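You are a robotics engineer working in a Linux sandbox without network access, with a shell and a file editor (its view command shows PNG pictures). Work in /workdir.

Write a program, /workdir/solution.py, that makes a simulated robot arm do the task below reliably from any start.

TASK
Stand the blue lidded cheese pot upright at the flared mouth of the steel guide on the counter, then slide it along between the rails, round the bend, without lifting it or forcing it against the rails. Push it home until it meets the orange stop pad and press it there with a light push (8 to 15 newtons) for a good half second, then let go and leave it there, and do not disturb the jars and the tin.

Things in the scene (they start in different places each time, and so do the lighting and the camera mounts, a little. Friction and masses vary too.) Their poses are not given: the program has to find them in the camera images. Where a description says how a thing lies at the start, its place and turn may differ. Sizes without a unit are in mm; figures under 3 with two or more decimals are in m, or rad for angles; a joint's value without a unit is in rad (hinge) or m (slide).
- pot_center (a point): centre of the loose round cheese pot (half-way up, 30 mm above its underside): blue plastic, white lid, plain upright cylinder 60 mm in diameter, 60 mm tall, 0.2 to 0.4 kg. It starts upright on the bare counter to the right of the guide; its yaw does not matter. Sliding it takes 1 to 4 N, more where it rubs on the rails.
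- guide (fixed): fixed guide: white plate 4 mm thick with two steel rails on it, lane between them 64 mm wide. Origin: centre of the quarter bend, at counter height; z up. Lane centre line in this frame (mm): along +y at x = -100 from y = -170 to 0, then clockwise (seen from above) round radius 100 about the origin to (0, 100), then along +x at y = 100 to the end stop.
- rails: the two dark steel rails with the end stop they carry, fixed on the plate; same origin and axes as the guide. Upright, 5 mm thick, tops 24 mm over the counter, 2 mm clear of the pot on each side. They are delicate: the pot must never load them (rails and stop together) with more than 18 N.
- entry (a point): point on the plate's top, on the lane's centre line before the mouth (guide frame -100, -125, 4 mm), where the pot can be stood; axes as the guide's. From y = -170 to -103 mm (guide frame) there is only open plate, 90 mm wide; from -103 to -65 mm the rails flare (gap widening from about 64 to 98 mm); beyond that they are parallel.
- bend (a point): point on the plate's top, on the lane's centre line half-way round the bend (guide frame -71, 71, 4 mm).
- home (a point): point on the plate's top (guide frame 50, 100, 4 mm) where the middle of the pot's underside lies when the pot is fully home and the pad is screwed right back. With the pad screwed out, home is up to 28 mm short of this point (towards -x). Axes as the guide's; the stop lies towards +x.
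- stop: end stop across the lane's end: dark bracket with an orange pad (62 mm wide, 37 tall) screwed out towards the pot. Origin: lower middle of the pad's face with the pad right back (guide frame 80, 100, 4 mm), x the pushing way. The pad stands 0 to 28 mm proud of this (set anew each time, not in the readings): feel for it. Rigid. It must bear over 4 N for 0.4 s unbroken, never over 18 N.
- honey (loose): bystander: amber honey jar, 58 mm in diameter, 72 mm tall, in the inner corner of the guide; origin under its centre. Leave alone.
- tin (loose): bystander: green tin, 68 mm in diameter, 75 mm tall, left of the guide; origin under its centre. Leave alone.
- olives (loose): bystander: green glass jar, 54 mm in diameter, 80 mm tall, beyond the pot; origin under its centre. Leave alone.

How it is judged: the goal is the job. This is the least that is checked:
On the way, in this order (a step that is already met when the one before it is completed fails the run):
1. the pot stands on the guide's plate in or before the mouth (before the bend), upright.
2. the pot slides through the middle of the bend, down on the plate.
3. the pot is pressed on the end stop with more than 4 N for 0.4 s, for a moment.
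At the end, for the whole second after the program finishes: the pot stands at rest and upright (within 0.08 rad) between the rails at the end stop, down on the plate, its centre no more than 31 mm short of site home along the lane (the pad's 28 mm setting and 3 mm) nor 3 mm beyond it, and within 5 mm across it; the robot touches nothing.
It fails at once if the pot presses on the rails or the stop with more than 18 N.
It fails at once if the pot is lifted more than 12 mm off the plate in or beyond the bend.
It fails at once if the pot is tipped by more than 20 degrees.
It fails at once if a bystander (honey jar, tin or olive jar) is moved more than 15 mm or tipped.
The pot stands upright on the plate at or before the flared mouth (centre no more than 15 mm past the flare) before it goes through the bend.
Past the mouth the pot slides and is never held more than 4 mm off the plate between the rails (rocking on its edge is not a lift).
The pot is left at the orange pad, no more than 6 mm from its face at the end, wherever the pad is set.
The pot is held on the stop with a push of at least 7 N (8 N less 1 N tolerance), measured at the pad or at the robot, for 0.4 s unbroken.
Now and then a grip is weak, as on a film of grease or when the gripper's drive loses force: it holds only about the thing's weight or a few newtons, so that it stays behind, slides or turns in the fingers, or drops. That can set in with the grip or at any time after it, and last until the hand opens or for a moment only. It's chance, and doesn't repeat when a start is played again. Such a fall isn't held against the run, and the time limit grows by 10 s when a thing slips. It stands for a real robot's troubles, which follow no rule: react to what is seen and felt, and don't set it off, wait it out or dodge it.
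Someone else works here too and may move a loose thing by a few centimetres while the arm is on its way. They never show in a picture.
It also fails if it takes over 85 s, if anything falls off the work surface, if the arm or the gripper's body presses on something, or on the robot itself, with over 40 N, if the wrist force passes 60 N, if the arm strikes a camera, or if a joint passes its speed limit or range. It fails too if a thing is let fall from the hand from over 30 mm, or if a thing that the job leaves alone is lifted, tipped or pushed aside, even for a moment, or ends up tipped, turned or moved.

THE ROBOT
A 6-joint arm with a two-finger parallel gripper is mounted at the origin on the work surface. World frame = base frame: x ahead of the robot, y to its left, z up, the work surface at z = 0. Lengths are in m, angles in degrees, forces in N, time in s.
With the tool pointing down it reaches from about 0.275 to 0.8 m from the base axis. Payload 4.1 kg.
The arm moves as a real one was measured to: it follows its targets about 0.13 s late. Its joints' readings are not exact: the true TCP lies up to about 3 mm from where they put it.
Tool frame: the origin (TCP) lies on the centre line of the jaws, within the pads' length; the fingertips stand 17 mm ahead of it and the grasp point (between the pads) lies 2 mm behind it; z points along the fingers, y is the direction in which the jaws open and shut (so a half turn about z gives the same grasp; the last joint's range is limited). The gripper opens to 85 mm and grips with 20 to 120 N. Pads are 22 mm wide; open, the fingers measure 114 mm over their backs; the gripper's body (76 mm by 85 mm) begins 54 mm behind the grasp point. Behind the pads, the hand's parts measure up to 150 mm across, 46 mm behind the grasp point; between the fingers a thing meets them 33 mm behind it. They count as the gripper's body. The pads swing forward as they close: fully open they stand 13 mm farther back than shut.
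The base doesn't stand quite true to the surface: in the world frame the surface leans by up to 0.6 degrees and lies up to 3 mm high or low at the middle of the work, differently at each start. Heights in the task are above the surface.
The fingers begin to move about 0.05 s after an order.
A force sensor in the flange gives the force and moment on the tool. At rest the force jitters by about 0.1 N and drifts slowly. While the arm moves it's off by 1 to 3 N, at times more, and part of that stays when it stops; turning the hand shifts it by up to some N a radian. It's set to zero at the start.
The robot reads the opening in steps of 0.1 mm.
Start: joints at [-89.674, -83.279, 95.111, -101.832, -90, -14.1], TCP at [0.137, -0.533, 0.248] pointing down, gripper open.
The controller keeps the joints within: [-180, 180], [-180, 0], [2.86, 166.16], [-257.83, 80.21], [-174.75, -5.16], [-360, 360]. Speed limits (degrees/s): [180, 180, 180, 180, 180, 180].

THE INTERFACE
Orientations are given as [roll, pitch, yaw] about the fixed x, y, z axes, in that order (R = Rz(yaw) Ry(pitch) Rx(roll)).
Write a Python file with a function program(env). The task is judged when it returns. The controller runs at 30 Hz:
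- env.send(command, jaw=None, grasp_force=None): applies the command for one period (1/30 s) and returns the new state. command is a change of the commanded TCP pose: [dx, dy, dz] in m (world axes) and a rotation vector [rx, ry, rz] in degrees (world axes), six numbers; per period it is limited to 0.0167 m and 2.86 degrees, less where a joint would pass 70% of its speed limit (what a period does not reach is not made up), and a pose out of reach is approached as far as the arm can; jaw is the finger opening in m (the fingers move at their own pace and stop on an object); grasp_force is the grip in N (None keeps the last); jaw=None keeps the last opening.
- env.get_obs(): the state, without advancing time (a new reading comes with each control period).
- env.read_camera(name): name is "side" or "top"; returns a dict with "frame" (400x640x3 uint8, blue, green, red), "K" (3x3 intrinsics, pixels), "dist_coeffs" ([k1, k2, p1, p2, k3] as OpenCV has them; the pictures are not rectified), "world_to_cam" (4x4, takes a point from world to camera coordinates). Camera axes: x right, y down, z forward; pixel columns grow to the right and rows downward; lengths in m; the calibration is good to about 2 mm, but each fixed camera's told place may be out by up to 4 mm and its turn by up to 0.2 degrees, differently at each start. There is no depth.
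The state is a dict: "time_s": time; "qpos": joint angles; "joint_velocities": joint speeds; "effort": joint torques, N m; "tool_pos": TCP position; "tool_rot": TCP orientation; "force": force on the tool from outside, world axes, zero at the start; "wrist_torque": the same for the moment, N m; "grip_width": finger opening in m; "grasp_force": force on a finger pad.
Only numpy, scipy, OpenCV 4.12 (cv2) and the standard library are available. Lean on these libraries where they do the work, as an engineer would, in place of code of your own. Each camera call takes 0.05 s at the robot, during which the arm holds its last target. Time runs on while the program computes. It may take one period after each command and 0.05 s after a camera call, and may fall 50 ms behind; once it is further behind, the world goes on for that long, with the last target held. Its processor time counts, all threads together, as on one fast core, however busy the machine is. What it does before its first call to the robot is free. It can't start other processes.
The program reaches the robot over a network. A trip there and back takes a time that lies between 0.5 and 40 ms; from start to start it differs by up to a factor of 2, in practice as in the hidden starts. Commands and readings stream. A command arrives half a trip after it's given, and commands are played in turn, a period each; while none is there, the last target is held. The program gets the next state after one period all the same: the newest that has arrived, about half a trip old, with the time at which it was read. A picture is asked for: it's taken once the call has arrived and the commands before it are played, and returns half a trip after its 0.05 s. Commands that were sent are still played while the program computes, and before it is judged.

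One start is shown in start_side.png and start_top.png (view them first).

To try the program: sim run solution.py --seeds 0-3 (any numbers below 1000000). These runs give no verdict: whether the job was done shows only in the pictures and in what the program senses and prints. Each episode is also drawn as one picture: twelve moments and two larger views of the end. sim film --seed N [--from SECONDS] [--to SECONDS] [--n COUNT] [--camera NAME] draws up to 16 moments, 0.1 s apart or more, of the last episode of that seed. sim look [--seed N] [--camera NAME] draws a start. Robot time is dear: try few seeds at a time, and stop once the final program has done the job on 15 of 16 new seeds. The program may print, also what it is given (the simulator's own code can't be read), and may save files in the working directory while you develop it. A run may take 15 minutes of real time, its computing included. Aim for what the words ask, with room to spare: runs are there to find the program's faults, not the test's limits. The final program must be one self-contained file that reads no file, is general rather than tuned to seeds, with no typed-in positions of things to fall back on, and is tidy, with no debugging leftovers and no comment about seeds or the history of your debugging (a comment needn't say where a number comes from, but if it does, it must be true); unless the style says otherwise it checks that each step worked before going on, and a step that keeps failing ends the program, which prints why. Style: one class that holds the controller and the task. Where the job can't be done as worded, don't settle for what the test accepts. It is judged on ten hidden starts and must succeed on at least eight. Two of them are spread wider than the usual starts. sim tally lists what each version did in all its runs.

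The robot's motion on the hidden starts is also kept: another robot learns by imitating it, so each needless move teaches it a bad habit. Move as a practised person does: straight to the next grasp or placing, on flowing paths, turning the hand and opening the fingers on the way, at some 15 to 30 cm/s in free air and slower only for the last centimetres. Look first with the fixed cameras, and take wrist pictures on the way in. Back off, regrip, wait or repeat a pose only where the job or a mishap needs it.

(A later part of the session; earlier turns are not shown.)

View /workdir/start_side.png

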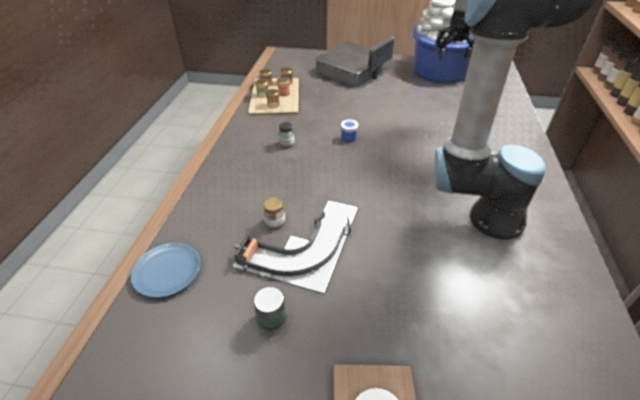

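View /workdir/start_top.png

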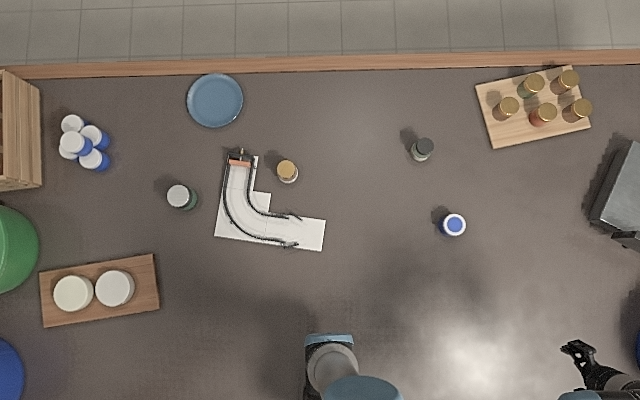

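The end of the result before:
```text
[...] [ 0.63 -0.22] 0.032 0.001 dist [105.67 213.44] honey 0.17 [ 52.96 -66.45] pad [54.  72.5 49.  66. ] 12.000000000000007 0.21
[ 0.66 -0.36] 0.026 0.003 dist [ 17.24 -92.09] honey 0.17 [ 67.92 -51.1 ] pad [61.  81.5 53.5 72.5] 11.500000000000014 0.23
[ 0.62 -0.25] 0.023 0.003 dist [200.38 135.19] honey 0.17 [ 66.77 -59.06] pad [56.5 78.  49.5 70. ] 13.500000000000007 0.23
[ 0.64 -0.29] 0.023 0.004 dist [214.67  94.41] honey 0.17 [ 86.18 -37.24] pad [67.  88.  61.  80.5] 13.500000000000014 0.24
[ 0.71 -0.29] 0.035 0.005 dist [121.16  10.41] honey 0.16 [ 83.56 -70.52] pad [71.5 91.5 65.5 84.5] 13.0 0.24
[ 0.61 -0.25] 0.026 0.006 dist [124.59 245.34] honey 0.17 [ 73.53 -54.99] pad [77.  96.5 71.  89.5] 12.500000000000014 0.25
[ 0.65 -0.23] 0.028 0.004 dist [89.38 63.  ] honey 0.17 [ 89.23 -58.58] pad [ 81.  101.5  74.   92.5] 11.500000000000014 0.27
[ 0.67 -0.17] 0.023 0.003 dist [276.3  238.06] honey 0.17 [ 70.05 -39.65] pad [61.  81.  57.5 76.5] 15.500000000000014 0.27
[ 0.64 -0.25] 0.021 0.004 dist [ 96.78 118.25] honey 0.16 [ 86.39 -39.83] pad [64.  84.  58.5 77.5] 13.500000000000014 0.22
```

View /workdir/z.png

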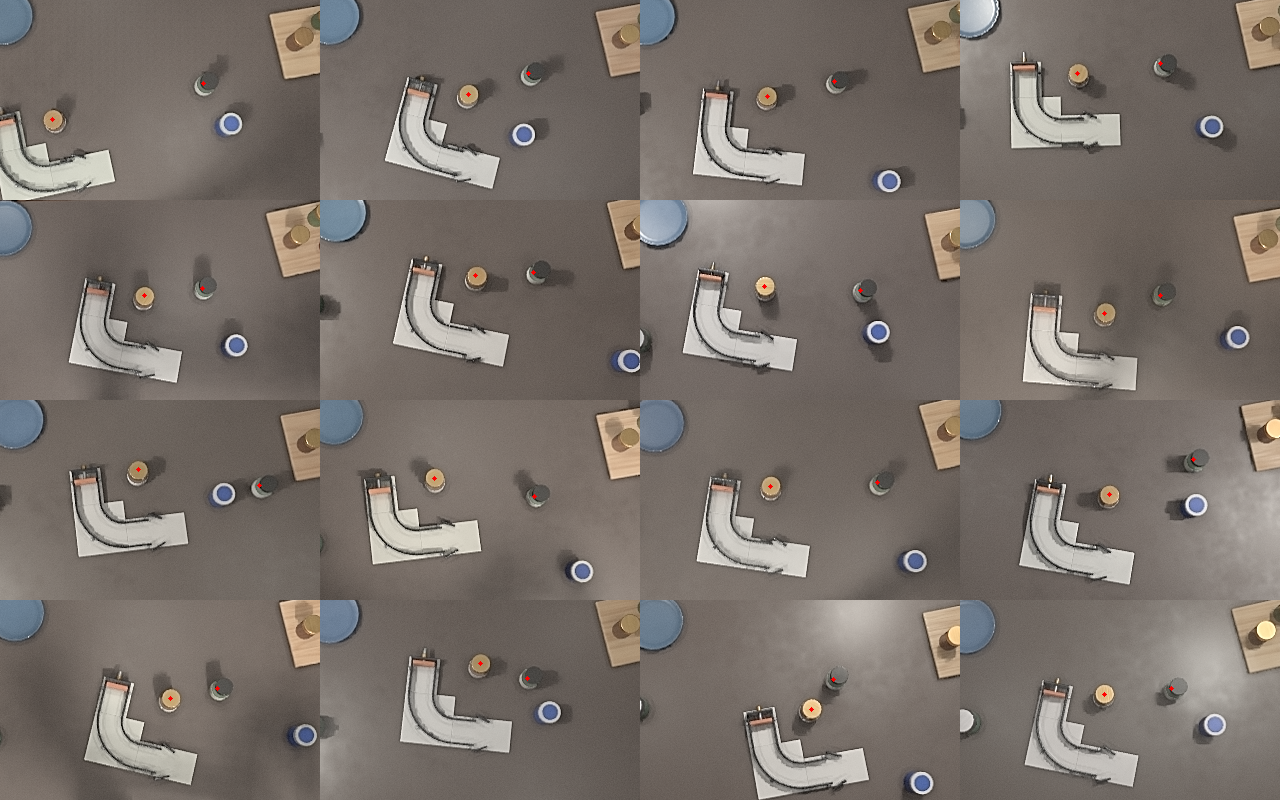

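```bash
cd /workdir; cat > solution.py <<'E'
"""Stand the cheese pot at the guide's mouth, slide it round the bend and press it on the stop.

The top camera finds the guide, the pad and the pot. The side camera keeps track of the pot
once the arm hides it from above. In the lane the hand keeps its yaw and is steered by force.
Units: m, s, N, rad.
"""
from collections import deque

import cv2
import numpy as np
from scipy.ndimage import map_coordinates
from scipy.optimize import least_squares


class PotSlider:
    DT = 1 / 30

    # The pot.
    POT_R, POT_H = 0.030, 0.060
    LID_H, DISC_R = 0.010, 0.021          # white lid with a blue disc on top

    # The guide, in its own frame. s is the way along the lane, 0 where the bend begins.
    PLATE_H, RAIL_H, RAIL_OFFSET, BEND_R = 0.004, 0.024, 0.0345, 0.100
    BEND_LENGTH = BEND_R * np.pi / 2
    S_ENTRY, S_THROAT = -0.128, -0.103    # the rails' tips at the throat are only 64 mm apart
    PAD_RANGE = (0.052, 0.080)
    OUTLINE = np.array([(-145, -170), (-55, -170), (-55, 0), (0, 0),
                        (0, 55), (104, 55), (104, 145), (-145, 145)]) / 1000
    CLEAR_EDGES = np.array([              # parts of the outline that no rail hides
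        [(-140, -170), (-60, -170)], [(-55, -165), (-55, -128)], [(-46, 0), (-6, 0)],
        [(0, 6), (0, 36)], [(-10, 145), (-140, 145)], [(-145, 140), (-145, 15)],
        [(-145, -128), (-145, -165)]]) / 1000
    JAR_R, JAR_H = 0.029, 0.080           # envelope of the honey and olive jars

    # The hand.
    GRIP_Z = 0.044                        # TCP over the pot's underside: fingertips clear the rails
    HOVER_Z = 0.105
    LIFT = 0.050                          # a pot that slips leaves the fingers instead of dragging
    JAW_OPEN, JAW_SHUT, JAW_RELEASE = 0.085, 0.045, 0.078
    GRIP_FORCE = 40.0
    MAX_GRIPS = 6

    # Speeds.
    V_FREE, V_NEAR, ACCEL = 0.28, 0.09, 0.7
    V_THROAT, V_LANE, V_TOUCH, V_CREEP = 0.018, 0.06, 0.007, 0.005

    # Forces, and the stiffness (N/m) of arm and grip in contact.
    F_PLATE, F_RAIL, F_JAM, F_PRESS = 4.5, 2.2, 6.5, 10.5
    PRESS_TIME = 0.75
    K_SIDE, K_DOWN = 12e3, 25e3

    def __init__(self, env):
        self.env = env
        self.obs = env.get_obs()
        self.target = np.array(self.obs["tool_pos"])
        self.yaw = np.radians(self.obs["tool_rot"][2])
        self.forces = deque([self.obs["force"]] * 3, maxlen=15)
        self.guide = None          # x, y, yaw of the guide
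        self.guide_side = None     # the same as the side camera has it
        self.side_bias = None      # takes the side camera's place of the pot to the world
        self.jars = []
        self.pot = None            # where the hand must go to take the pot
        self.s = None              # the pot's way along the lane; None while it is not in the lane
        self.s_pad = None          # s at which the pot meets the pad
        self.offset = np.zeros(2)  # hand minus pot, in the guide's frame
        self.zero = np.zeros(3)    # force reading with the pot hanging free
        self.width = None          # opening at the last grip

    # ------------------------------------------------------------------ geometry

    @staticmethod
    def turn(angle):
        return np.array([[np.cos(angle), -np.sin(angle)], [np.sin(angle), np.cos(angle)]])

    def to_world(self, points, pose):
        return np.asarray(points) @ self.turn(pose[2]).T + pose[:2]

    def to_local(self, points, pose):
        return (np.asarray(points) - pose[:2]) @ self.turn(pose[2])

    def lane(self, s):
        """Point, forward direction and rightward direction of the lane's centre line."""
        angle = np.clip(s, 0, self.BEND_LENGTH) / self.BEND_R
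        ahead = np.array([np.sin(angle), np.cos(angle)])
        right = np.array([ahead[1], -ahead[0]])
        return (s - self.BEND_R * angle) * ahead - self.BEND_R * right, ahead, right

    def nearest_s(self, point):
        if point[1] < 0:
            return point[1]
        if point[0] > 0:
            return self.BEND_LENGTH + point[0]
        return self.BEND_R * np.arctan2(point[1], -point[0])

    def rails(self, count):
        """Both rails as rows of points in the guide's frame."""
        frames = [self.lane(s) for s in np.linspace(self.S_THROAT, self.BEND_LENGTH + 0.09, count)]
        return np.array([[point + side * self.RAIL_OFFSET * right for point, _, right in frames]
                         for side in (-1, 1)])

    # -------------------------------------------------------------------- vision

    @staticmethod
    def project(cam, points, z):
        points = np.reshape(points, (-1, 2))
        pose = cam["world_to_cam"]
        return cv2.projectPoints(np.column_stack([points, np.full(len(points), z)]),
                                 cv2.Rodrigues(pose[:3, :3])[0], pose[:3, 3],
                                 cam["K"], cam["dist_coeffs"])[0][:, 0]

    @staticmethod
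    def eye(cam):
        return np.linalg.inv(cam["world_to_cam"])[:3, 3]

    @staticmethod
    def plan_view(cam, image, corner, size, step, z):
        """The image resampled on a level plane: columns along x, rows along y, from corner."""
        plane = np.array([[step, 0, corner[0]], [0, step, corner[1]], [0, 0, z], [0, 0, 1]])
        maps = cv2.initUndistortRectifyMap(
            cam["K"], cam["dist_coeffs"], np.linalg.inv(cam["world_to_cam"][:3] @ plane),
            np.eye(3), tuple(round(side / step) + 1 for side in size), cv2.CV_32FC1)
        return cv2.remap(image, *maps, cv2.INTER_LINEAR, borderMode=cv2.BORDER_REPLICATE)

    def sample(self, cam, image, points, z):
        pixels = self.project(cam, points, z)
        return map_coordinates(image, pixels.T[::-1], order=1).reshape(points.shape[:-1])

    @staticmethod
    def peak(scores):
        """Highest score and its column and row, to a fraction of a cell."""
        _, best, _, (col, row) = cv2.minMaxLoc(scores)
        place = np.array([col, row], float)
        for axis, line in enumerate((scores[row, col - 1:col + 2], scores[row - 1:row + 2, col])):
            if len(line) == 3 and line[0] + line[2] < 2 * line[1]:
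                place[axis] += (line[0] - line[2]) / (2 * (line[0] + line[2] - 2 * line[1]))
        return best, place

    @staticmethod
    def subpixel(points):
        """Points in the fixed-point form that OpenCV draws with shift=4."""
        return np.round(np.asarray(points) * 16).astype(np.int32)

    @staticmethod
    def blueness(frame):
        blue, green, red = cv2.split(frame.astype(np.float32))
        return np.clip((blue - np.maximum(green, red) - 4) / (0.3 * (blue + 25)), 0, 1)

    def match_guide(self, top):
        """Rough pose of the guide: its white plate and dark rails matched at every turn."""
        step, corner, half = 0.005, np.array([0.05, -0.55]), 48
        white = cv2.GaussianBlur(top["frame"].min(axis=2).astype(np.float32), (0, 0), 0.8)
        view = self.plan_view(top, np.log(white + 10), corner, (0.95, 1.25), step, self.PLATE_H)
        model = np.zeros((2 * half + 1,) * 2, np.uint8)
        cv2.fillPoly(model, [self.subpixel(self.OUTLINE / step + half)], 255, cv2.LINE_AA, 4)
        cv2.polylines(model, list(self.subpixel(self.rails(40) / step + half)), False, 0, 1,
                      cv2.LINE_AA, 4)
        view, model = (image - cv2.GaussianBlur(image, (0, 0), 6)
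                       for image in (view, model.astype(np.float32)))
        matches = []
        for degrees in range(-60, 61, 4):
            turned = cv2.warpAffine(model, cv2.getRotationMatrix2D((half, half), -degrees, 1),
                                    model.shape)
            score, place = self.peak(cv2.matchTemplate(view, turned, cv2.TM_CCOEFF_NORMED))
            matches.append((score, *(corner + (place + half) * step), np.radians(degrees)))
        return np.array(max(matches)[1:])

    def fit_guide(self, cam, pose):
        """Pose of the guide fitted to the plate's edges, or None if they do not fit."""
        points, normals = [], []
        for start, end in self.CLEAR_EDGES:
            length = np.linalg.norm(end - start)
            count = int(length / 0.004)
            points += list(np.linspace(start, end, count))
            normals += [self.turn(-np.pi / 2) @ (end - start) / length] * count
        points, normals = np.array(points), np.array(normals)
        grey = cv2.cvtColor(cam["frame"], cv2.COLOR_BGR2GRAY).astype(float)
        state = np.append(pose, 0.0)      # the last entry takes up the plate's bloom in the picture
        for reach in (0.014, 0.007):
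            across = np.arange(-reach, reach, 0.0005)[:, None]
            lines = self.to_world(points[:, None] + across * normals[:, None], state)
            profiles = cv2.GaussianBlur(self.sample(cam, grey, lines, self.PLATE_H), (9, 1), 2)
            fall = -np.gradient(profiles, axis=1)
            weights = np.maximum(fall - fall.max(axis=1, keepdims=True) / 2, 1e-6)[..., None] ** 2
            edges = (lines * weights).sum(axis=1) / weights.sum(axis=1)
            fit = least_squares(
                lambda q: 1000 * (((self.to_local(edges, q) - points) * normals).sum(axis=1) - q[3]),
                state, loss="cauchy", f_scale=0.7, x_scale=[0.001, 0.001, 0.01, 0.001])
            state = fit.x
        return state[:3] if np.mean(np.abs(fit.fun) < 1.5) > 0.55 else None

    def find_lid(self, top, guide):
        """Centre of the lid's blue disc, searched to the right of the guide, or None."""
        step, corner = 0.003, np.array([0.15, guide[1] - 0.8])
        view = self.plan_view(top, top["frame"], corner, (0.75, 0.8), step, self.POT_H)
        radius = np.hypot(*np.mgrid[-10:11, -10:11]) * step
        disc, ring = radius < 0.017, (radius > 0.022) & (radius < 0.028)
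        kernel = (disc / disc.sum() - ring / ring.sum()).astype(np.float32)
        blue_inside = cv2.filter2D(self.blueness(view), -1, kernel)
        white_outside = cv2.filter2D(view.min(axis=2).astype(np.float32) / 255, -1, -kernel)
        score, place = self.peak(np.maximum(blue_inside, 0) * np.maximum(white_outside, 0))
        if score < 0.05:
            return None
        centre = corner + place * step
        spokes = np.array([self.turn(a)[0] for a in np.linspace(0, 2 * np.pi, 48, endpoint=False)])
        lines = centre + np.arange(0.014, 0.027, 0.0005)[:, None] * spokes[:, None]
        red = self.sample(top, top["frame"][..., 2].astype(float), lines, self.POT_H)
        rise = np.gradient(cv2.GaussianBlur(red, (7, 1), 1.5), axis=1)
        rim = lines[np.arange(len(lines)), rise.argmax(axis=1)]
        return least_squares(lambda q: np.linalg.norm(rim - q[:2], axis=1) - q[2],
                             np.append(centre, self.DISC_R), loss="cauchy", f_scale=0.001).x[:2]

    def find_pad(self, top, guide):
        """x of the pad's face in the guide's frame, or None."""
        _, green, red = cv2.split(top["frame"].astype(float))
        xs = np.arange(0.035, 0.105, 0.0005)
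        grid = self.to_world(np.stack(np.meshgrid(xs, np.linspace(0.08, 0.12, 15)), axis=-1), guide)
        orange = self.sample(top, (red - green) / (red + 30), grid, self.PLATE_H).mean(axis=0)
        if orange.max() - np.median(orange) < 0.05:
            return None
        foot = xs[np.argmax(orange > (orange.max() + np.median(orange)) / 2)]
        return np.clip(foot - 0.001, *self.PAD_RANGE)

    def find_jars(self, top, side, guide):
        """Places of the jars on the pot's side of the guide: honey (amber) and olives (green)."""
        step, jars = 0.004, []
        blue, green, red = cv2.split(top["frame"].astype(np.float32))
        corner = self.to_world([0.07, -0.05], guide) - 0.08
        amber = self.plan_view(top, (np.minimum(green, red) - blue) / (red + 30), corner,
                               (0.16, 0.16), step, 0.072)
        score, place = self.peak(cv2.GaussianBlur(amber, (0, 0), 4))
        if score > 0.08:
            jars.append(corner + place * step)
        corner, blobs = self.pot - 0.2, 1.0
        for cam in (top, side):
            blue, green, red = cv2.split(cam["frame"].astype(np.float32))
            tint = np.maximum((green - np.maximum(blue, red)) / (green + 30), -0.02)
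            view = self.plan_view(cam, tint, corner, (0.4, 0.45), step, 0.055)
            blobs = blobs * np.maximum(
                cv2.GaussianBlur(view, (0, 0), 3) - cv2.GaussianBlur(view, (0, 0), 9), 0)
        score, place = self.peak(np.sqrt(blobs))
        if score > 0.012:
            shoulder = corner + place * step      # its side that faces the cameras
            away = shoulder - self.eye(side)[:2]
            jars.append(shoulder + 0.012 * away / np.linalg.norm(away))
        return jars

    def occluders(self):
        """Fingers and rails as upright prisms (footprint, bottom, top) in the side camera's world."""
        hand = self.obs["tool_pos"]
        pose = np.append(hand[:2] - self.side_bias, self.yaw)
        inner = self.obs["grip_width"] / 2
        prisms = []
        for side in (-1, 1):
            for half, depth, low, high in ((0.016, 0.016, -0.015, 0.025), (0.022, 0.035, 0.025, 0.12)):
                box = [(x, side * y) for x in (-half, half) for y in (inner, inner + depth)]
                prisms.append((self.to_world(box, pose), hand[2] + low, hand[2] + high))
        for rail in self.to_world(self.rails(24), self.guide_side):
            prisms += [(rail[i:i + 2], self.PLATE_H, self.RAIL_H + 0.002) for i in range(len(rail) - 1)]
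        return prisms

    def match_pot(self, cam, near, base, reach, occluders=()):
        """Place of the upright pot whose underside is at height base, or None.

        The pot's blue parts are drawn as the camera would see them and matched with the picture,
        leaving out whatever the occluders in front of it hide.
        """
        eye, level = self.eye(cam), base + self.POT_H / 2
        blue = self.blueness(cam["frame"])
        ring = np.array([self.turn(a)[0] for a in np.linspace(0, 2 * np.pi, 32, endpoint=False)])

        def draw(image, corner, step, footprint, low, high, value):
            cast = np.vstack([eye[:2] + (footprint - eye[:2]) * (eye[2] - level) / (eye[2] - z)
                              for z in (low, high)])
            hull = cv2.convexHull(self.subpixel((cast - corner) / step))
            cv2.fillConvexPoly(image, hull, value, cv2.LINE_8, 4)

        for step, reach in ((0.003, reach), (0.001, 0.006)):
            half = np.array([0.054, 0.090])
            lid, top = base + self.POT_H - self.LID_H, base + self.POT_H
            model = np.zeros(np.round(2 * half[::-1] / step).astype(int) + 1, np.float32)
            for radius, low, high, value in ((self.POT_R, base, lid, 1), (self.POT_R, lid, top, 0),
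                                             (self.DISC_R, top, top, 1)):
                draw(model, near - half, step, near + radius * ring, low, high, value)
            model = cv2.GaussianBlur(model, (0, 0), 0.002 / step)
            corner = near - half - reach
            view = self.plan_view(cam, blue, corner, 2 * (half + reach), step, level)
            shown = np.ones_like(view)
            for footprint, low, high in occluders:
                if (footprint.mean(axis=0) - near) @ (eye[:2] - near) > 0:
                    draw(shown, corner, step, footprint, low, high, 0)
            common, drawn, present = (cv2.matchTemplate(a, b, cv2.TM_CCORR) for a, b in (
                (shown * view, model), (shown, model ** 2), (shown * view ** 2, np.ones_like(model))))
            score, place = self.peak(2 * common / (drawn + present + 0.02 * model.sum()))
            near = near - reach + place * step
        return near if score > 0.55 else None

    def look(self, near, base, reach):
        """The pot's place in the side camera's world, or None."""
        side = self.env.read_camera("side")
        self.obs = self.env.get_obs()
        return self.match_pot(side, near, base, reach, self.occluders())

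    def survey(self):
        for _ in range(3):
            top, side = self.env.read_camera("top"), self.env.read_camera("side")
            guide = self.fit_guide(top, self.match_guide(top))
            if guide is None:
                continue
            self.guide_side = self.fit_guide(side, guide)
            pot, pad = self.find_lid(top, guide), self.find_pad(top, guide)
            pot_side = None if pot is None else self.match_pot(side, pot, 0.0, 0.06)
            if all(found is not None for found in (self.guide_side, pot_side, pad)):
                break
        else:
            raise RuntimeError("the cameras do not show the guide, its pad and the pot")
        # The top camera gives the layout; the side camera helps to place it as a whole.
        shift = (self.guide_side - guide) * [0.5, 0.35, 0.0]
        self.guide, self.pot = guide + shift, pot + shift[:2]
        self.side_bias = self.pot - pot_side
        self.s_pad = self.BEND_LENGTH + pad - self.POT_R
        self.jars = [jar + shift[:2] for jar in self.find_jars(top, side, guide)]

    def locate_pot(self, reach):
        """Look where the pot stands now, on the counter or in the lane. False if it is not seen."""
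        side = self.env.read_camera("side")
        near, occluders = self.pot - self.side_bias, self.occluders()
        seen = self.match_pot(side, near, 0.0, reach, occluders)
        if seen is None:
            return False
        raised = self.match_pot(side, seen, self.PLATE_H, 0.012, occluders)
        if raised is not None:
            place = self.to_local(raised, self.guide_side)
            s = self.nearest_s(place)
            centre = self.lane(s)[0]
            if s > self.S_ENTRY - 0.015 and np.linalg.norm(place - centre) < 0.012:
                between_rails = s > self.S_THROAT - 0.01
                self.s = s
                self.offset[0] = 0.0
                self.pot = self.to_world((centre if between_rails else place) + self.offset, self.guide)
                return True
        self.s = None
        if np.linalg.norm(seen - near) > 0.003:
            self.pot = seen + self.side_bias
        return True

    # -------------------------------------------------------------------- motion

    def step(self, position=None, yaw=None, **hand):
        """One control period towards a position and yaw of the tool."""
        position = self.target if position is None else np.array(position)
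        yaw = self.yaw if yaw is None else yaw
        self.obs = self.env.send([*(position - self.target), 0, 0, np.degrees(yaw - self.yaw)], **hand)
        self.target, self.yaw = position, yaw
        self.forces.append(self.obs["force"])

    def steady_force(self):
        """The force reading of the last half second, without the newest samples."""
        return np.median(list(self.forces)[:-2], axis=0)

    def bumped(self, limit):
        return np.linalg.norm(self.obs["force"] - self.steady_force()) > limit

    def move(self, points, speed, blend=0.02, yaw=None, end_speed=0.0, abort=None):
        """Flow through points, rounding the corners. False if abort() ended the move."""
        corners = [self.target]
        for point in np.array(points):
            if np.linalg.norm(point - corners[-1]) > 0.0005:
                corners.append(point)
        if len(corners) == 1:
            return True
        path, u = [corners[0]], np.linspace(0, 1, 30)[:, None]
        for before, corner, after in zip(corners, corners[1:], corners[2:]):
            a, b = (corner + (end - corner) * min(0.49, blend / np.linalg.norm(end - corner))
                    for end in (before, after))
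            path += list((1 - u) ** 2 * a + 2 * u * (1 - u) * corner + u ** 2 * b)
        path = np.array(path + [corners[-1]])
        knots = np.append(0, np.cumsum(np.linalg.norm(np.diff(path, axis=0), axis=1)))
        way = np.linspace(0, knots[-1], max(int(knots[-1] / 0.002), 5))
        path = np.column_stack([np.interp(way, knots, column) for column in path.T])

        # Fastest speeds that keep the acceleration in bounds, along the path and in its curves.
        curvature = np.linalg.norm(np.gradient(np.gradient(path, way, axis=0), way, axis=0), axis=1)
        limits = np.minimum(speed ** 2, self.ACCEL / (curvature + 1e-6))
        limits[[0, -1]] = 0.02 ** 2, end_speed ** 2
        speeds = np.sqrt((limits + 2 * self.ACCEL * np.abs(way[:, None] - way)).min(axis=1))
        times = np.append(0, np.cumsum(2 * np.diff(way) / (speeds[1:] + speeds[:-1])))
        start_yaw, swing = self.yaw, 0.0 if yaw is None else yaw - self.yaw
        count = int(np.ceil(max(times[-1], abs(swing) * 1.15) / self.DT))
        for share in np.arange(1, count + 1) / count:
            position = [np.interp(share * times[-1], times, column) for column in path.T]
            self.step(position, start_yaw + swing * share ** 2 * (3 - 2 * share))
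            if abort is not None and abort():
                return False
        return True

    def back_off(self):
        """Cancel the part of a descent that the lagging arm has not made yet."""
        self.step(self.target + [0, 0, min(self.obs["tool_pos"][2] + 0.002 - self.target[2], 0.016)])

    def open_hand(self, width):
        for _ in range(30):
            self.step(jaw=width)
            if self.obs["grip_width"] > width - 0.006:
                return
        raise RuntimeError("the hand does not open")

    def grip_slackened(self):
        return (abs(self.obs["grip_width"] - self.width) > 0.0012
                or self.obs["grasp_force"] < 0.3 * self.GRIP_FORCE)

    def hand_empty(self):
        return self.obs["grip_width"] < 0.052

    # ---------------------------------------------------------------------- task

    def grasp_yaw(self):
        """The guide's yaw, or the nearest to it at which the open fingers clear the jars."""
        if self.s is not None or not self.jars:
            return self.guide[2]

        def room(yaw):
            outside = np.abs(self.to_local(self.jars, np.append(self.pot, yaw))) - [0.018, 0.066]
            return min(np.linalg.norm(np.maximum(outside, 0), axis=1).min() - self.JAR_R, 0.012)

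        return max((self.guide[2] + np.radians(d) for d in sorted(range(-90, 91, 5), key=abs)), key=room)

    def lined_up(self):
        """Whether the open fingers can go straight to their places beside the pot."""
        across, along_jaws = np.abs(self.to_local(self.pot, np.append(self.target[:2], self.yaw)))
        astride = self.target[2] < self.POT_H
        return along_jaws < 0.006 and across < (0.05 if astride else 0.006)

    def reach_pot(self):
        """Bring the open hand over the pot, checking by camera that it is still there."""
        for _ in range(5):
            if not self.lined_up():
                height = max(self.HOVER_Z, self.target[2] - 0.06)
                rise = [(*self.target[:2], height)] if self.target[2] < height else []
                self.move(rise + [(*self.pot, height), (*self.pot, self.HOVER_Z)], self.V_FREE,
                          blend=0.015 if rise else 0.2, yaw=self.grasp_yaw(), end_speed=0.05)
            if not self.locate_pot(0.09):
                self.move([self.target + [0, 0, 0.04]], self.V_FREE)
            elif self.lined_up():
                return
        raise RuntimeError("the pot is not to be seen standing under the hand")

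    def take_pot(self):
        self.reach_pot()
        height = self.GRIP_Z + (0.0 if self.s is None else self.PLATE_H)
        above = (*self.pot, max(self.target[2] - 0.02, height))
        if not self.move([above, (*self.pot, height)], self.V_NEAR, abort=lambda: self.bumped(9)):
            self.back_off()
            self.move([(*self.target[:2], self.HOVER_Z)], self.V_NEAR)
            return "the fingers touched something on the way to the pot"
        readings, widths = [], []
        for _ in range(3):
            self.step()
        for _ in range(30):
            self.step(jaw=self.JAW_SHUT, grasp_force=self.GRIP_FORCE)
            widths.append(self.obs["grip_width"])
            if len(widths) <= 3:
                readings.append(self.obs["force"])
            elif widths[-1] < 0.065 and widths[-3] - widths[-1] < 0.0003:
                break
        self.zero = np.mean(readings, axis=0) - [0, 0, 3.0]     # less a middling pot's weight
        self.width = widths[-1]
        if not 0.057 < self.width < 0.063 or self.grip_slackened():
            return "the grip is weak or off the pot's middle"
        return None

    def carry_to_mouth(self):
        grip_z = self.target[2]
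        at_grip = self.look(self.pot - self.side_bias, 0.0, 0.024)
        if at_grip is None:
            return "the pot is not seen in the hand"
        self.side_bias = self.target[:2] - at_grip
        entry = self.to_world(self.lane(self.S_ENTRY)[0], self.guide)
        route = np.linspace(self.target[:2], entry, 40)
        blocked = any(np.linalg.norm(route - jar, axis=1).min() < self.JAR_R + 0.05 for jar in self.jars)
        height = grip_z + (self.JAR_H + 0.02 if blocked else self.LIFT)
        held = self.move([(*route[0], height), (*entry, height), (*entry, grip_z + self.LIFT - 0.012)],
                         self.V_FREE, blend=0.022, yaw=self.guide[2], abort=self.hand_empty)
        self.pot = self.obs["tool_pos"][:2].copy()
        return self.set_down(grip_z) if held else "the pot slipped out of the hand"

    def set_down(self, grip_z):
        """Lower the pot until the plate is felt, and see that it stands in the mouth."""
        side = self.env.read_camera("side")
        self.obs = self.env.get_obs()
        hand = self.obs["tool_pos"]
        base, expected = hand[2] - grip_z, hand[:2] - self.side_bias
        seen = self.match_pot(side, expected, base, 0.045, self.occluders())
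        sag = 0.025
        if seen is not None:
            # A pot that has sagged in the fingers seems to have come nearer to the camera.
            ray = self.eye(side) - [*expected, base + self.POT_H / 2]
            sag = np.clip((seen - expected) @ ray[:2] * ray[2] / (ray[:2] @ ray[:2]), 0, sag)
        plate_z = grip_z + self.PLATE_H
        speed = 0.02
        while not self.bumped(3.5 + 60 * speed):
            if self.hand_empty() or self.target[2] < plate_z - 0.009:
                return "the pot slipped on the way down"
            gap = self.target[2] - (plate_z + sag + 0.005)
            speed = min(speed + self.ACCEL * self.DT, self.V_TOUCH + 5 * max(gap, 0), self.V_NEAR)
            self.step(self.target - [0, 0, speed * self.DT])
        self.zero = self.steady_force()
        self.step([*self.target[:2], self.obs["tool_pos"][2]])
        self.pot = self.target[:2].copy()
        if self.target[2] > plate_z + 0.009:
            return "the pot has sagged in the fingers"
        seen = self.look(expected, self.PLATE_H, 0.024)
        if seen is None:
            return "the pot is not seen on the plate"
        place = self.to_local(seen, self.guide_side)
        if np.linalg.norm(place - self.lane(self.S_ENTRY)[0]) > 0.014:
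            return "the pot does not stand in the mouth"
        self.s = self.nearest_s(place)
        self.offset = self.to_local(self.target[:2], self.guide) - place
        return None

    def slide_home(self):
        """Slide the pot along the lane, giving way to the rails, and press it on the pad.

        The arm lags its targets, so the force felt now answers the targets of a few periods ago:
        each correction starts from those, which keeps the stiff contacts from overshooting.
        """
        touch_z = z = self.target[2]
        applied = self.to_local(self.target[:2], self.guide) - self.lane(self.s)[0]
        sent = deque([(self.s, *applied, z)] * 6, maxlen=6)
        drags = deque([0.0] * 3, maxlen=15)
        speed, pressed, jammed, s_contact = 0.0, 0.0, 0.0, None
        deadline = self.obs["time_s"] + 25
        while pressed < self.PRESS_TIME:
            s_then, *offset_then, z_then = np.mean(list(sent)[:4], axis=0)
            _, ahead, right = self.lane(s_then)
            force = self.obs["force"] - self.zero
            level = force[:2] @ self.turn(self.guide[2])
            drag, rub = -level @ ahead, level @ right

            # Keep the pot resting on the plate.
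            z = z_then + np.clip((force[2] - self.F_PLATE) / self.K_DOWN, -0.0003, 0.001)

            # Step clear of a rail. The offset is least certain along the jaws, the guide's y.
            if abs(rub) > self.F_RAIL:
                away = np.sign(rub) * right
                lacking = (offset_then - self.offset) @ away + abs(rub) / self.K_SIDE + 0.0003
                likely = away * [1, 3]
                self.offset += max(lacking, 0) * likely / (likely @ away)
            applied += np.clip(self.offset - applied, -0.0006, 0.0006)

            # Go on along the lane, or bring the push on the pad to its set value.
            to_pad = self.s_pad - self.s
            if s_contact is None:
                sliding_drag = np.median(list(drags)[:-2])
                drags.append(drag)
                if to_pad < 0.01 and (drag - sliding_drag > 3 or drag > self.F_JAM + 1):
                    s_contact = s_then
            if s_contact is not None:
                push = drag - sliding_drag
                self.s = min(s_then + (self.F_PRESS - push) / self.K_SIDE, self.s + self.V_CREEP * self.DT)
                pressed = pressed + self.DT if 8.5 < push < 14 else 0.0
            elif drag > self.F_JAM:
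                self.s, speed, jammed = s_then - 0.0005, 0.0, jammed + self.DT
            else:
                cruise = self.V_THROAT if self.s < self.S_THROAT + 0.004 else self.V_LANE
                cruise *= np.interp(abs(rub), [self.F_RAIL, 6], [1, 0.2])
                speed = min(speed + 0.12 * self.DT, cruise, self.V_CREEP + 3 * max(to_pad - 0.005, 0))
                self.s += speed * self.DT

            self.pot = self.to_world(self.lane(self.s)[0] + applied, self.guide)
            sent.append((self.s, *applied, z))
            self.step([*self.pot, z])

            overrun = -to_pad > 0.007 if s_contact is None else self.s - s_contact > 0.005
            if self.grip_slackened() or z < touch_z - 0.005 or overrun:
                return "the pot slipped in the fingers"
            if jammed > 1 or z > touch_z + 0.0035 or self.obs["time_s"] > deadline:
                return "the pot is stuck in the lane"
        return None

    def let_go(self):
        """Ease the push, open, rise, and see that the pot has stayed at the pad."""
        ease = np.append(self.turn(self.guide[2]) @ [-0.0002, 0], 0)
        for _ in range(4):
            self.step(self.target + ease)
        self.open_hand(self.JAW_RELEASE)
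        self.move([(*self.target[:2], self.HOVER_Z + 0.02)], self.V_FREE)
        if not self.locate_pot(0.045) or self.s is None or self.s < self.s_pad - 0.005:
            return "the pot is not seen at the pad"
        return None

    def attempt(self):
        """One grip's worth of the task, from wherever the pot is. Returns what went wrong, if anything."""
        trouble = self.take_pot()
        if not trouble and self.s is None:
            trouble = self.carry_to_mouth()
        return trouble or self.slide_home() or self.let_go()

    def run(self):
        self.survey()
        for _ in range(self.MAX_GRIPS):
            trouble = self.attempt()
            if not trouble:
                print("Done: the pot stands at the stop.")
                return
            print(f"{self.obs['time_s']:.1f} s: {trouble}; taking a new grip.")
            self.open_hand(self.JAW_OPEN)
            self.locate_pot(0.135)
        raise RuntimeError(f"no success in {self.MAX_GRIPS} grips, last because {trouble}")


def program(env):
    try:
        PotSlider(env).run()
    except RuntimeError as reason:
        print(f"Stopped: {reason}.")
E
cat > harness.txt <<'E'

import pickle, time, sys
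_program=program
def program(env):
    log=[];ev=[];pics=[];me=[None]
    class W:
        def get_obs(s): return env.get_obs()
        def read_camera(s,n):
            c=env.read_camera(n);pics.append((n,len(log),env.get_obs(),c));return c
        def send(s,c,**k):
            c,k=INJECT(me[0],sys._getframe(2).f_code.co_name,c,k)
            o=env.send(c,**k);p=me[0];fr=sys._getframe(2);name=fr.f_code.co_name
            if name=='move':name+=':'+fr.f_back.f_code.co_name
            loc={x:fr.f_locals.get(x) for x in('drag','rub','push','sliding_drag','s_contact','pressed')} if name=='slide_home' else {}
            log.append((name,p.target+c[:3],o,p.s,p.offset.copy(),p.zero.copy(),loc));return o
    p=me[0]=PotSlider(W())
    mp=p.match_pot
    def m2(cam,near,base,*a):
        t=time.process_time();r=mp(cam,near,base,*a);ev.append((sys._getframe(2).f_code.co_name,sys._getframe(1).f_code.co_name,len(log),near,base,r,time.process_time()-t));return r
    p.match_pot=m2
    try: p.run()
    except RuntimeError as e: print('Stopped',e)
    finally:
        tag='%d'%(time.time_ns()//1000%10**10);print('LOG',tag)
        pickle.dump(dict(log=log,ev=ev,pics=pics,g=p.guide,gs=p.guide_side,s_pad=p.s_pad,jars=p.jars),open('d/run_%s.pkl'%tag,'wb'))
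def INJECT(p,name,c,k): return c,k
E
cat > a.py <<'E'
import pickle,sys,re,numpy as np
np.set_printoptions(precision=1,suppress=True,linewidth=220,floatmode='fixed')
def load(t):return pickle.load(open('d/run_%s.pkl'%t,'rb'))
def rot(g):c,s=np.cos(g[2]),np.sin(g[2]);return np.array([[c,-s,0],[s,c,0],[0,0,1]])
def summary(t):
    d=load(t);L=d['log']
    if not L:return
    ph=[]
    for l in L:
        if not ph or ph[-1][0]!=l[0]:ph.append((l[0],l[2]['time_s']))
    print('    ',' '.join('%s@%.1f'%(a.split(':')[-1][:7],b) for a,b in ph))
    print('     looks',' '.join('%s%s'%(e[1][:6],None if e[5] is None else (e[5]-e[3])*1e3) for e in d['ev']))
    S=[l for l in L if l[0]=='slide_home']
    if S:
        rub=np.array([l[6]['rub'] for l in S]);dr=np.array([l[6]['drag'] for l in S]);free=np.array([l[6]['s_contact'] is None for l in S]);fz=np.array([l[2]['force'][2]-l[5][2] for l in S])
        i=abs(rub).argmax();P=[l[6]['push'] for l in S if l[6]['push'] is not None];sc=S[-1][6]['s_contact']
        print('     off',S[0][4]*1e3,'->',S[-1][4]*1e3,'rub max %.1f at s=%.0f n=%d'%(rub[i],S[i][3]*1e3,(abs(rub)>2.2).sum()),'drag med %.1f max %.1f'%(np.median(dr[free]),dr[free].max()),'fz',np.percentile(fz,[0,10,50,90,100]),'z %.1f->%.1f'%(S[0][1][2]*1e3,S[-1][1][2]*1e3))
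        if P:print('     contact-pad %.1f push max %.1f end %.1f wrist max %.1f, rub end %.1f, press n %d'%((sc-d['s_pad'])*1e3,max(P),P[-1],dr.max(),rub[-1],len(P)),'zero drift',(L[-1][2]['force']-S[-1][5])@rot(d['g']))
def detail(t,a,b,k):
    d=load(t);g=d['g'];R=rot(g);o=np.r_[g[:2],0]
    for l in [l for l in d['log'] if a<=l[2]['time_s']<=b][::k]:
        ob=l[2];print(l[0][-12:],'%.2f'%ob['time_s'],(l[1]-o)@R*1e3,(ob['tool_pos']-l[1])@R*1e3,(ob['force']-l[5])@R,'w%.1f g%.0f'%(ob['grip_width']*1e3,ob['grasp_force']),l[4]*1e3,' '.join('%s %.1f'%(x,l[6][x]) for x in('drag','rub','push') if l[6].get(x) is not None))
if __name__=='__main__':
  if len(sys.argv)>1:detail(sys.argv[1],float(sys.argv[2]),float(sys.argv[3]),int(sys.argv[4]))
  else:
    for line in sys.stdin:
        if 'drawn' in line or 'printed' in line:continue
        print(line.rstrip().replace('(forces smoothed over 0.04 s; joint_speed as a share of its limit)',''))
        m=re.search(r'LOG (\d+)',line)
        if m:summary(m[1])
E
cat > go.sh <<'E'
cat solution.py harness.txt $2 > dev.py; sim run dev.py --seeds $1 | tee -a runs.txt | python3 a.py
E
sh go.sh 0-3
```

```text
seed 0: ran (18.4 s, 0.08 s of it while the program computed)
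  peaks : {'wrist_N': 12.23, 'joint_speed': 0.2}
    Done: the pot stands at the stop.
    LOG 7308075741
     reach_p@0.2 take_po@2.7 take_po@3.5 carry_t@4.0 set_dow@5.4 slide_h@6.9 let_go@16.1 open_ha@16.3 let_go@16.4
     looks survey[-1.7  8.0] locate[ 0.2 -0.2] locate[-0.7  5.2] look[ 0.6 -2.5] set_do[ 1.4 -7.7] look[ 1.3 -5.8] locate[ 0.6 -7.2] locate[-1.0  3.9]
     off [-1.4  1.4] -> [-1.4  1.4] rub max -2.8 at s=-129 n=1 drag med 2.2 max 4.1 fz [2.5 4.3 5.1 6.7 9.8] z 48.9->50.8
     contact-pad 0.2 push max 9.9 end 9.9 wrist max 11.8, rub end 1.4, press n 33 zero drift [-0.4 -0.1  4.3]
seed 1: ran (19.43 s, 0.09 s of it while the program computed)
  peaks : {'wrist_N': 13.59, 'joint_speed': 0.18}
    Done: the pot stands at the stop.
    LOG 7308374016
     reach_p@0.2 take_po@2.7 take_po@3.5 carry_t@4.0 set_dow@6.2 slide_h@7.6 let_go@17.2 open_ha@17.3 let_go@17.5
     looks survey[-1.3 -1.4] locate[ 0.5 -0.2] locate[-0.8  5.7] look[ 0.4 -0.5] set_do[ 2.1 -6.1] look[ 1.4 -4.8] locate[ 1.3 -2.2] locate[-0.5  2.8]
     off [1.2 1.8] -> [0.2 1.3] rub max -7.6 at s=-69 n=5 drag med 1.4 max 8.0 fz [ 0.3  3.0  4.2  6.4 14.1] z 48.9->49.0
     contact-pad -1.9 push max 10.2 end 10.1 wrist max 12.0, rub end 0.6, press n 34 zero drift [1.1 1.3 3.7]
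seed 2: ran (17.62 s, 0.09 s of it while the program computed)
  peaks : {'wrist_N': 25.92, 'joint_speed': 0.17}; upsets: ['pot was moved 19 mm at 1.4 s']
    Done: the pot stands at the stop.
    LOG 7308619039
     reach_p@0.2 take_po@2.4 take_po@3.2 carry_t@3.7 set_dow@5.8 slide_h@6.5 let_go@15.4 open_ha@15.5 let_go@15.7
     looks survey[ 1.4 11.1] locate[16.7 -8.8] locate[-0.4  6.5] locate[ 0.7 -0.1] locate[-0.4  6.4] look[1.2 0.8] set_do[ 2.0 -4.8] look[  3.6 -10.8] locate[  3.1 -14.0] locate[-1.3  3.9]
     off [-5.4  0.9] -> [-2.2  0.9] rub max -5.4 at s=-129 n=3 drag med 2.2 max 4.1 fz [ 2.4  4.5  5.6  7.1 11.2] z 56.4->58.8
     contact-pad -2.2 push max 10.3 end 10.3 wrist max 11.8, rub end -0.0, press n 34 zero drift [ 0.9 -0.0  2.6]
seed 3: ran (19.23 s, 0.09 s of it while the program computed)
  peaks : {'wrist_N': 11.65, 'joint_speed': 0.16}; upsets: ['pot was moved 25 mm at 1.2 s']
    Done: the pot stands at the stop.
    LOG 7307569094
     reach_p@0.2 take_po@2.8 take_po@3.6 carry_t@4.1 set_dow@5.9 slide_h@7.3 let_go@17.0 open_ha@17.1 let_go@17.3
     looks survey[3.1 8.8] locate[-11.9  21.9] locate[-0.7  6.1] locate[ 0.6 -0.8] locate[-0.6  6.0] look[ 1.2 -2.8] set_do[ 2.5 -8.8] look[ 2.6 -7.1] locate[ 1.7 -5.1] locate[-1.3  3.5]
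     off [-4.6  7.6] -> [-1.8  4.4] rub max 3.3 at s=26 n=20 drag med 2.2 max 4.4 fz [2.4 4.0 5.5 7.7 9.7] z 49.1->52.1
     contact-pad -1.4 push max 10.2 end 9.9 wrist max 11.3, rub end -0.8, press n 30 zero drift [-0.8  1.3  3.3]
4 run
```

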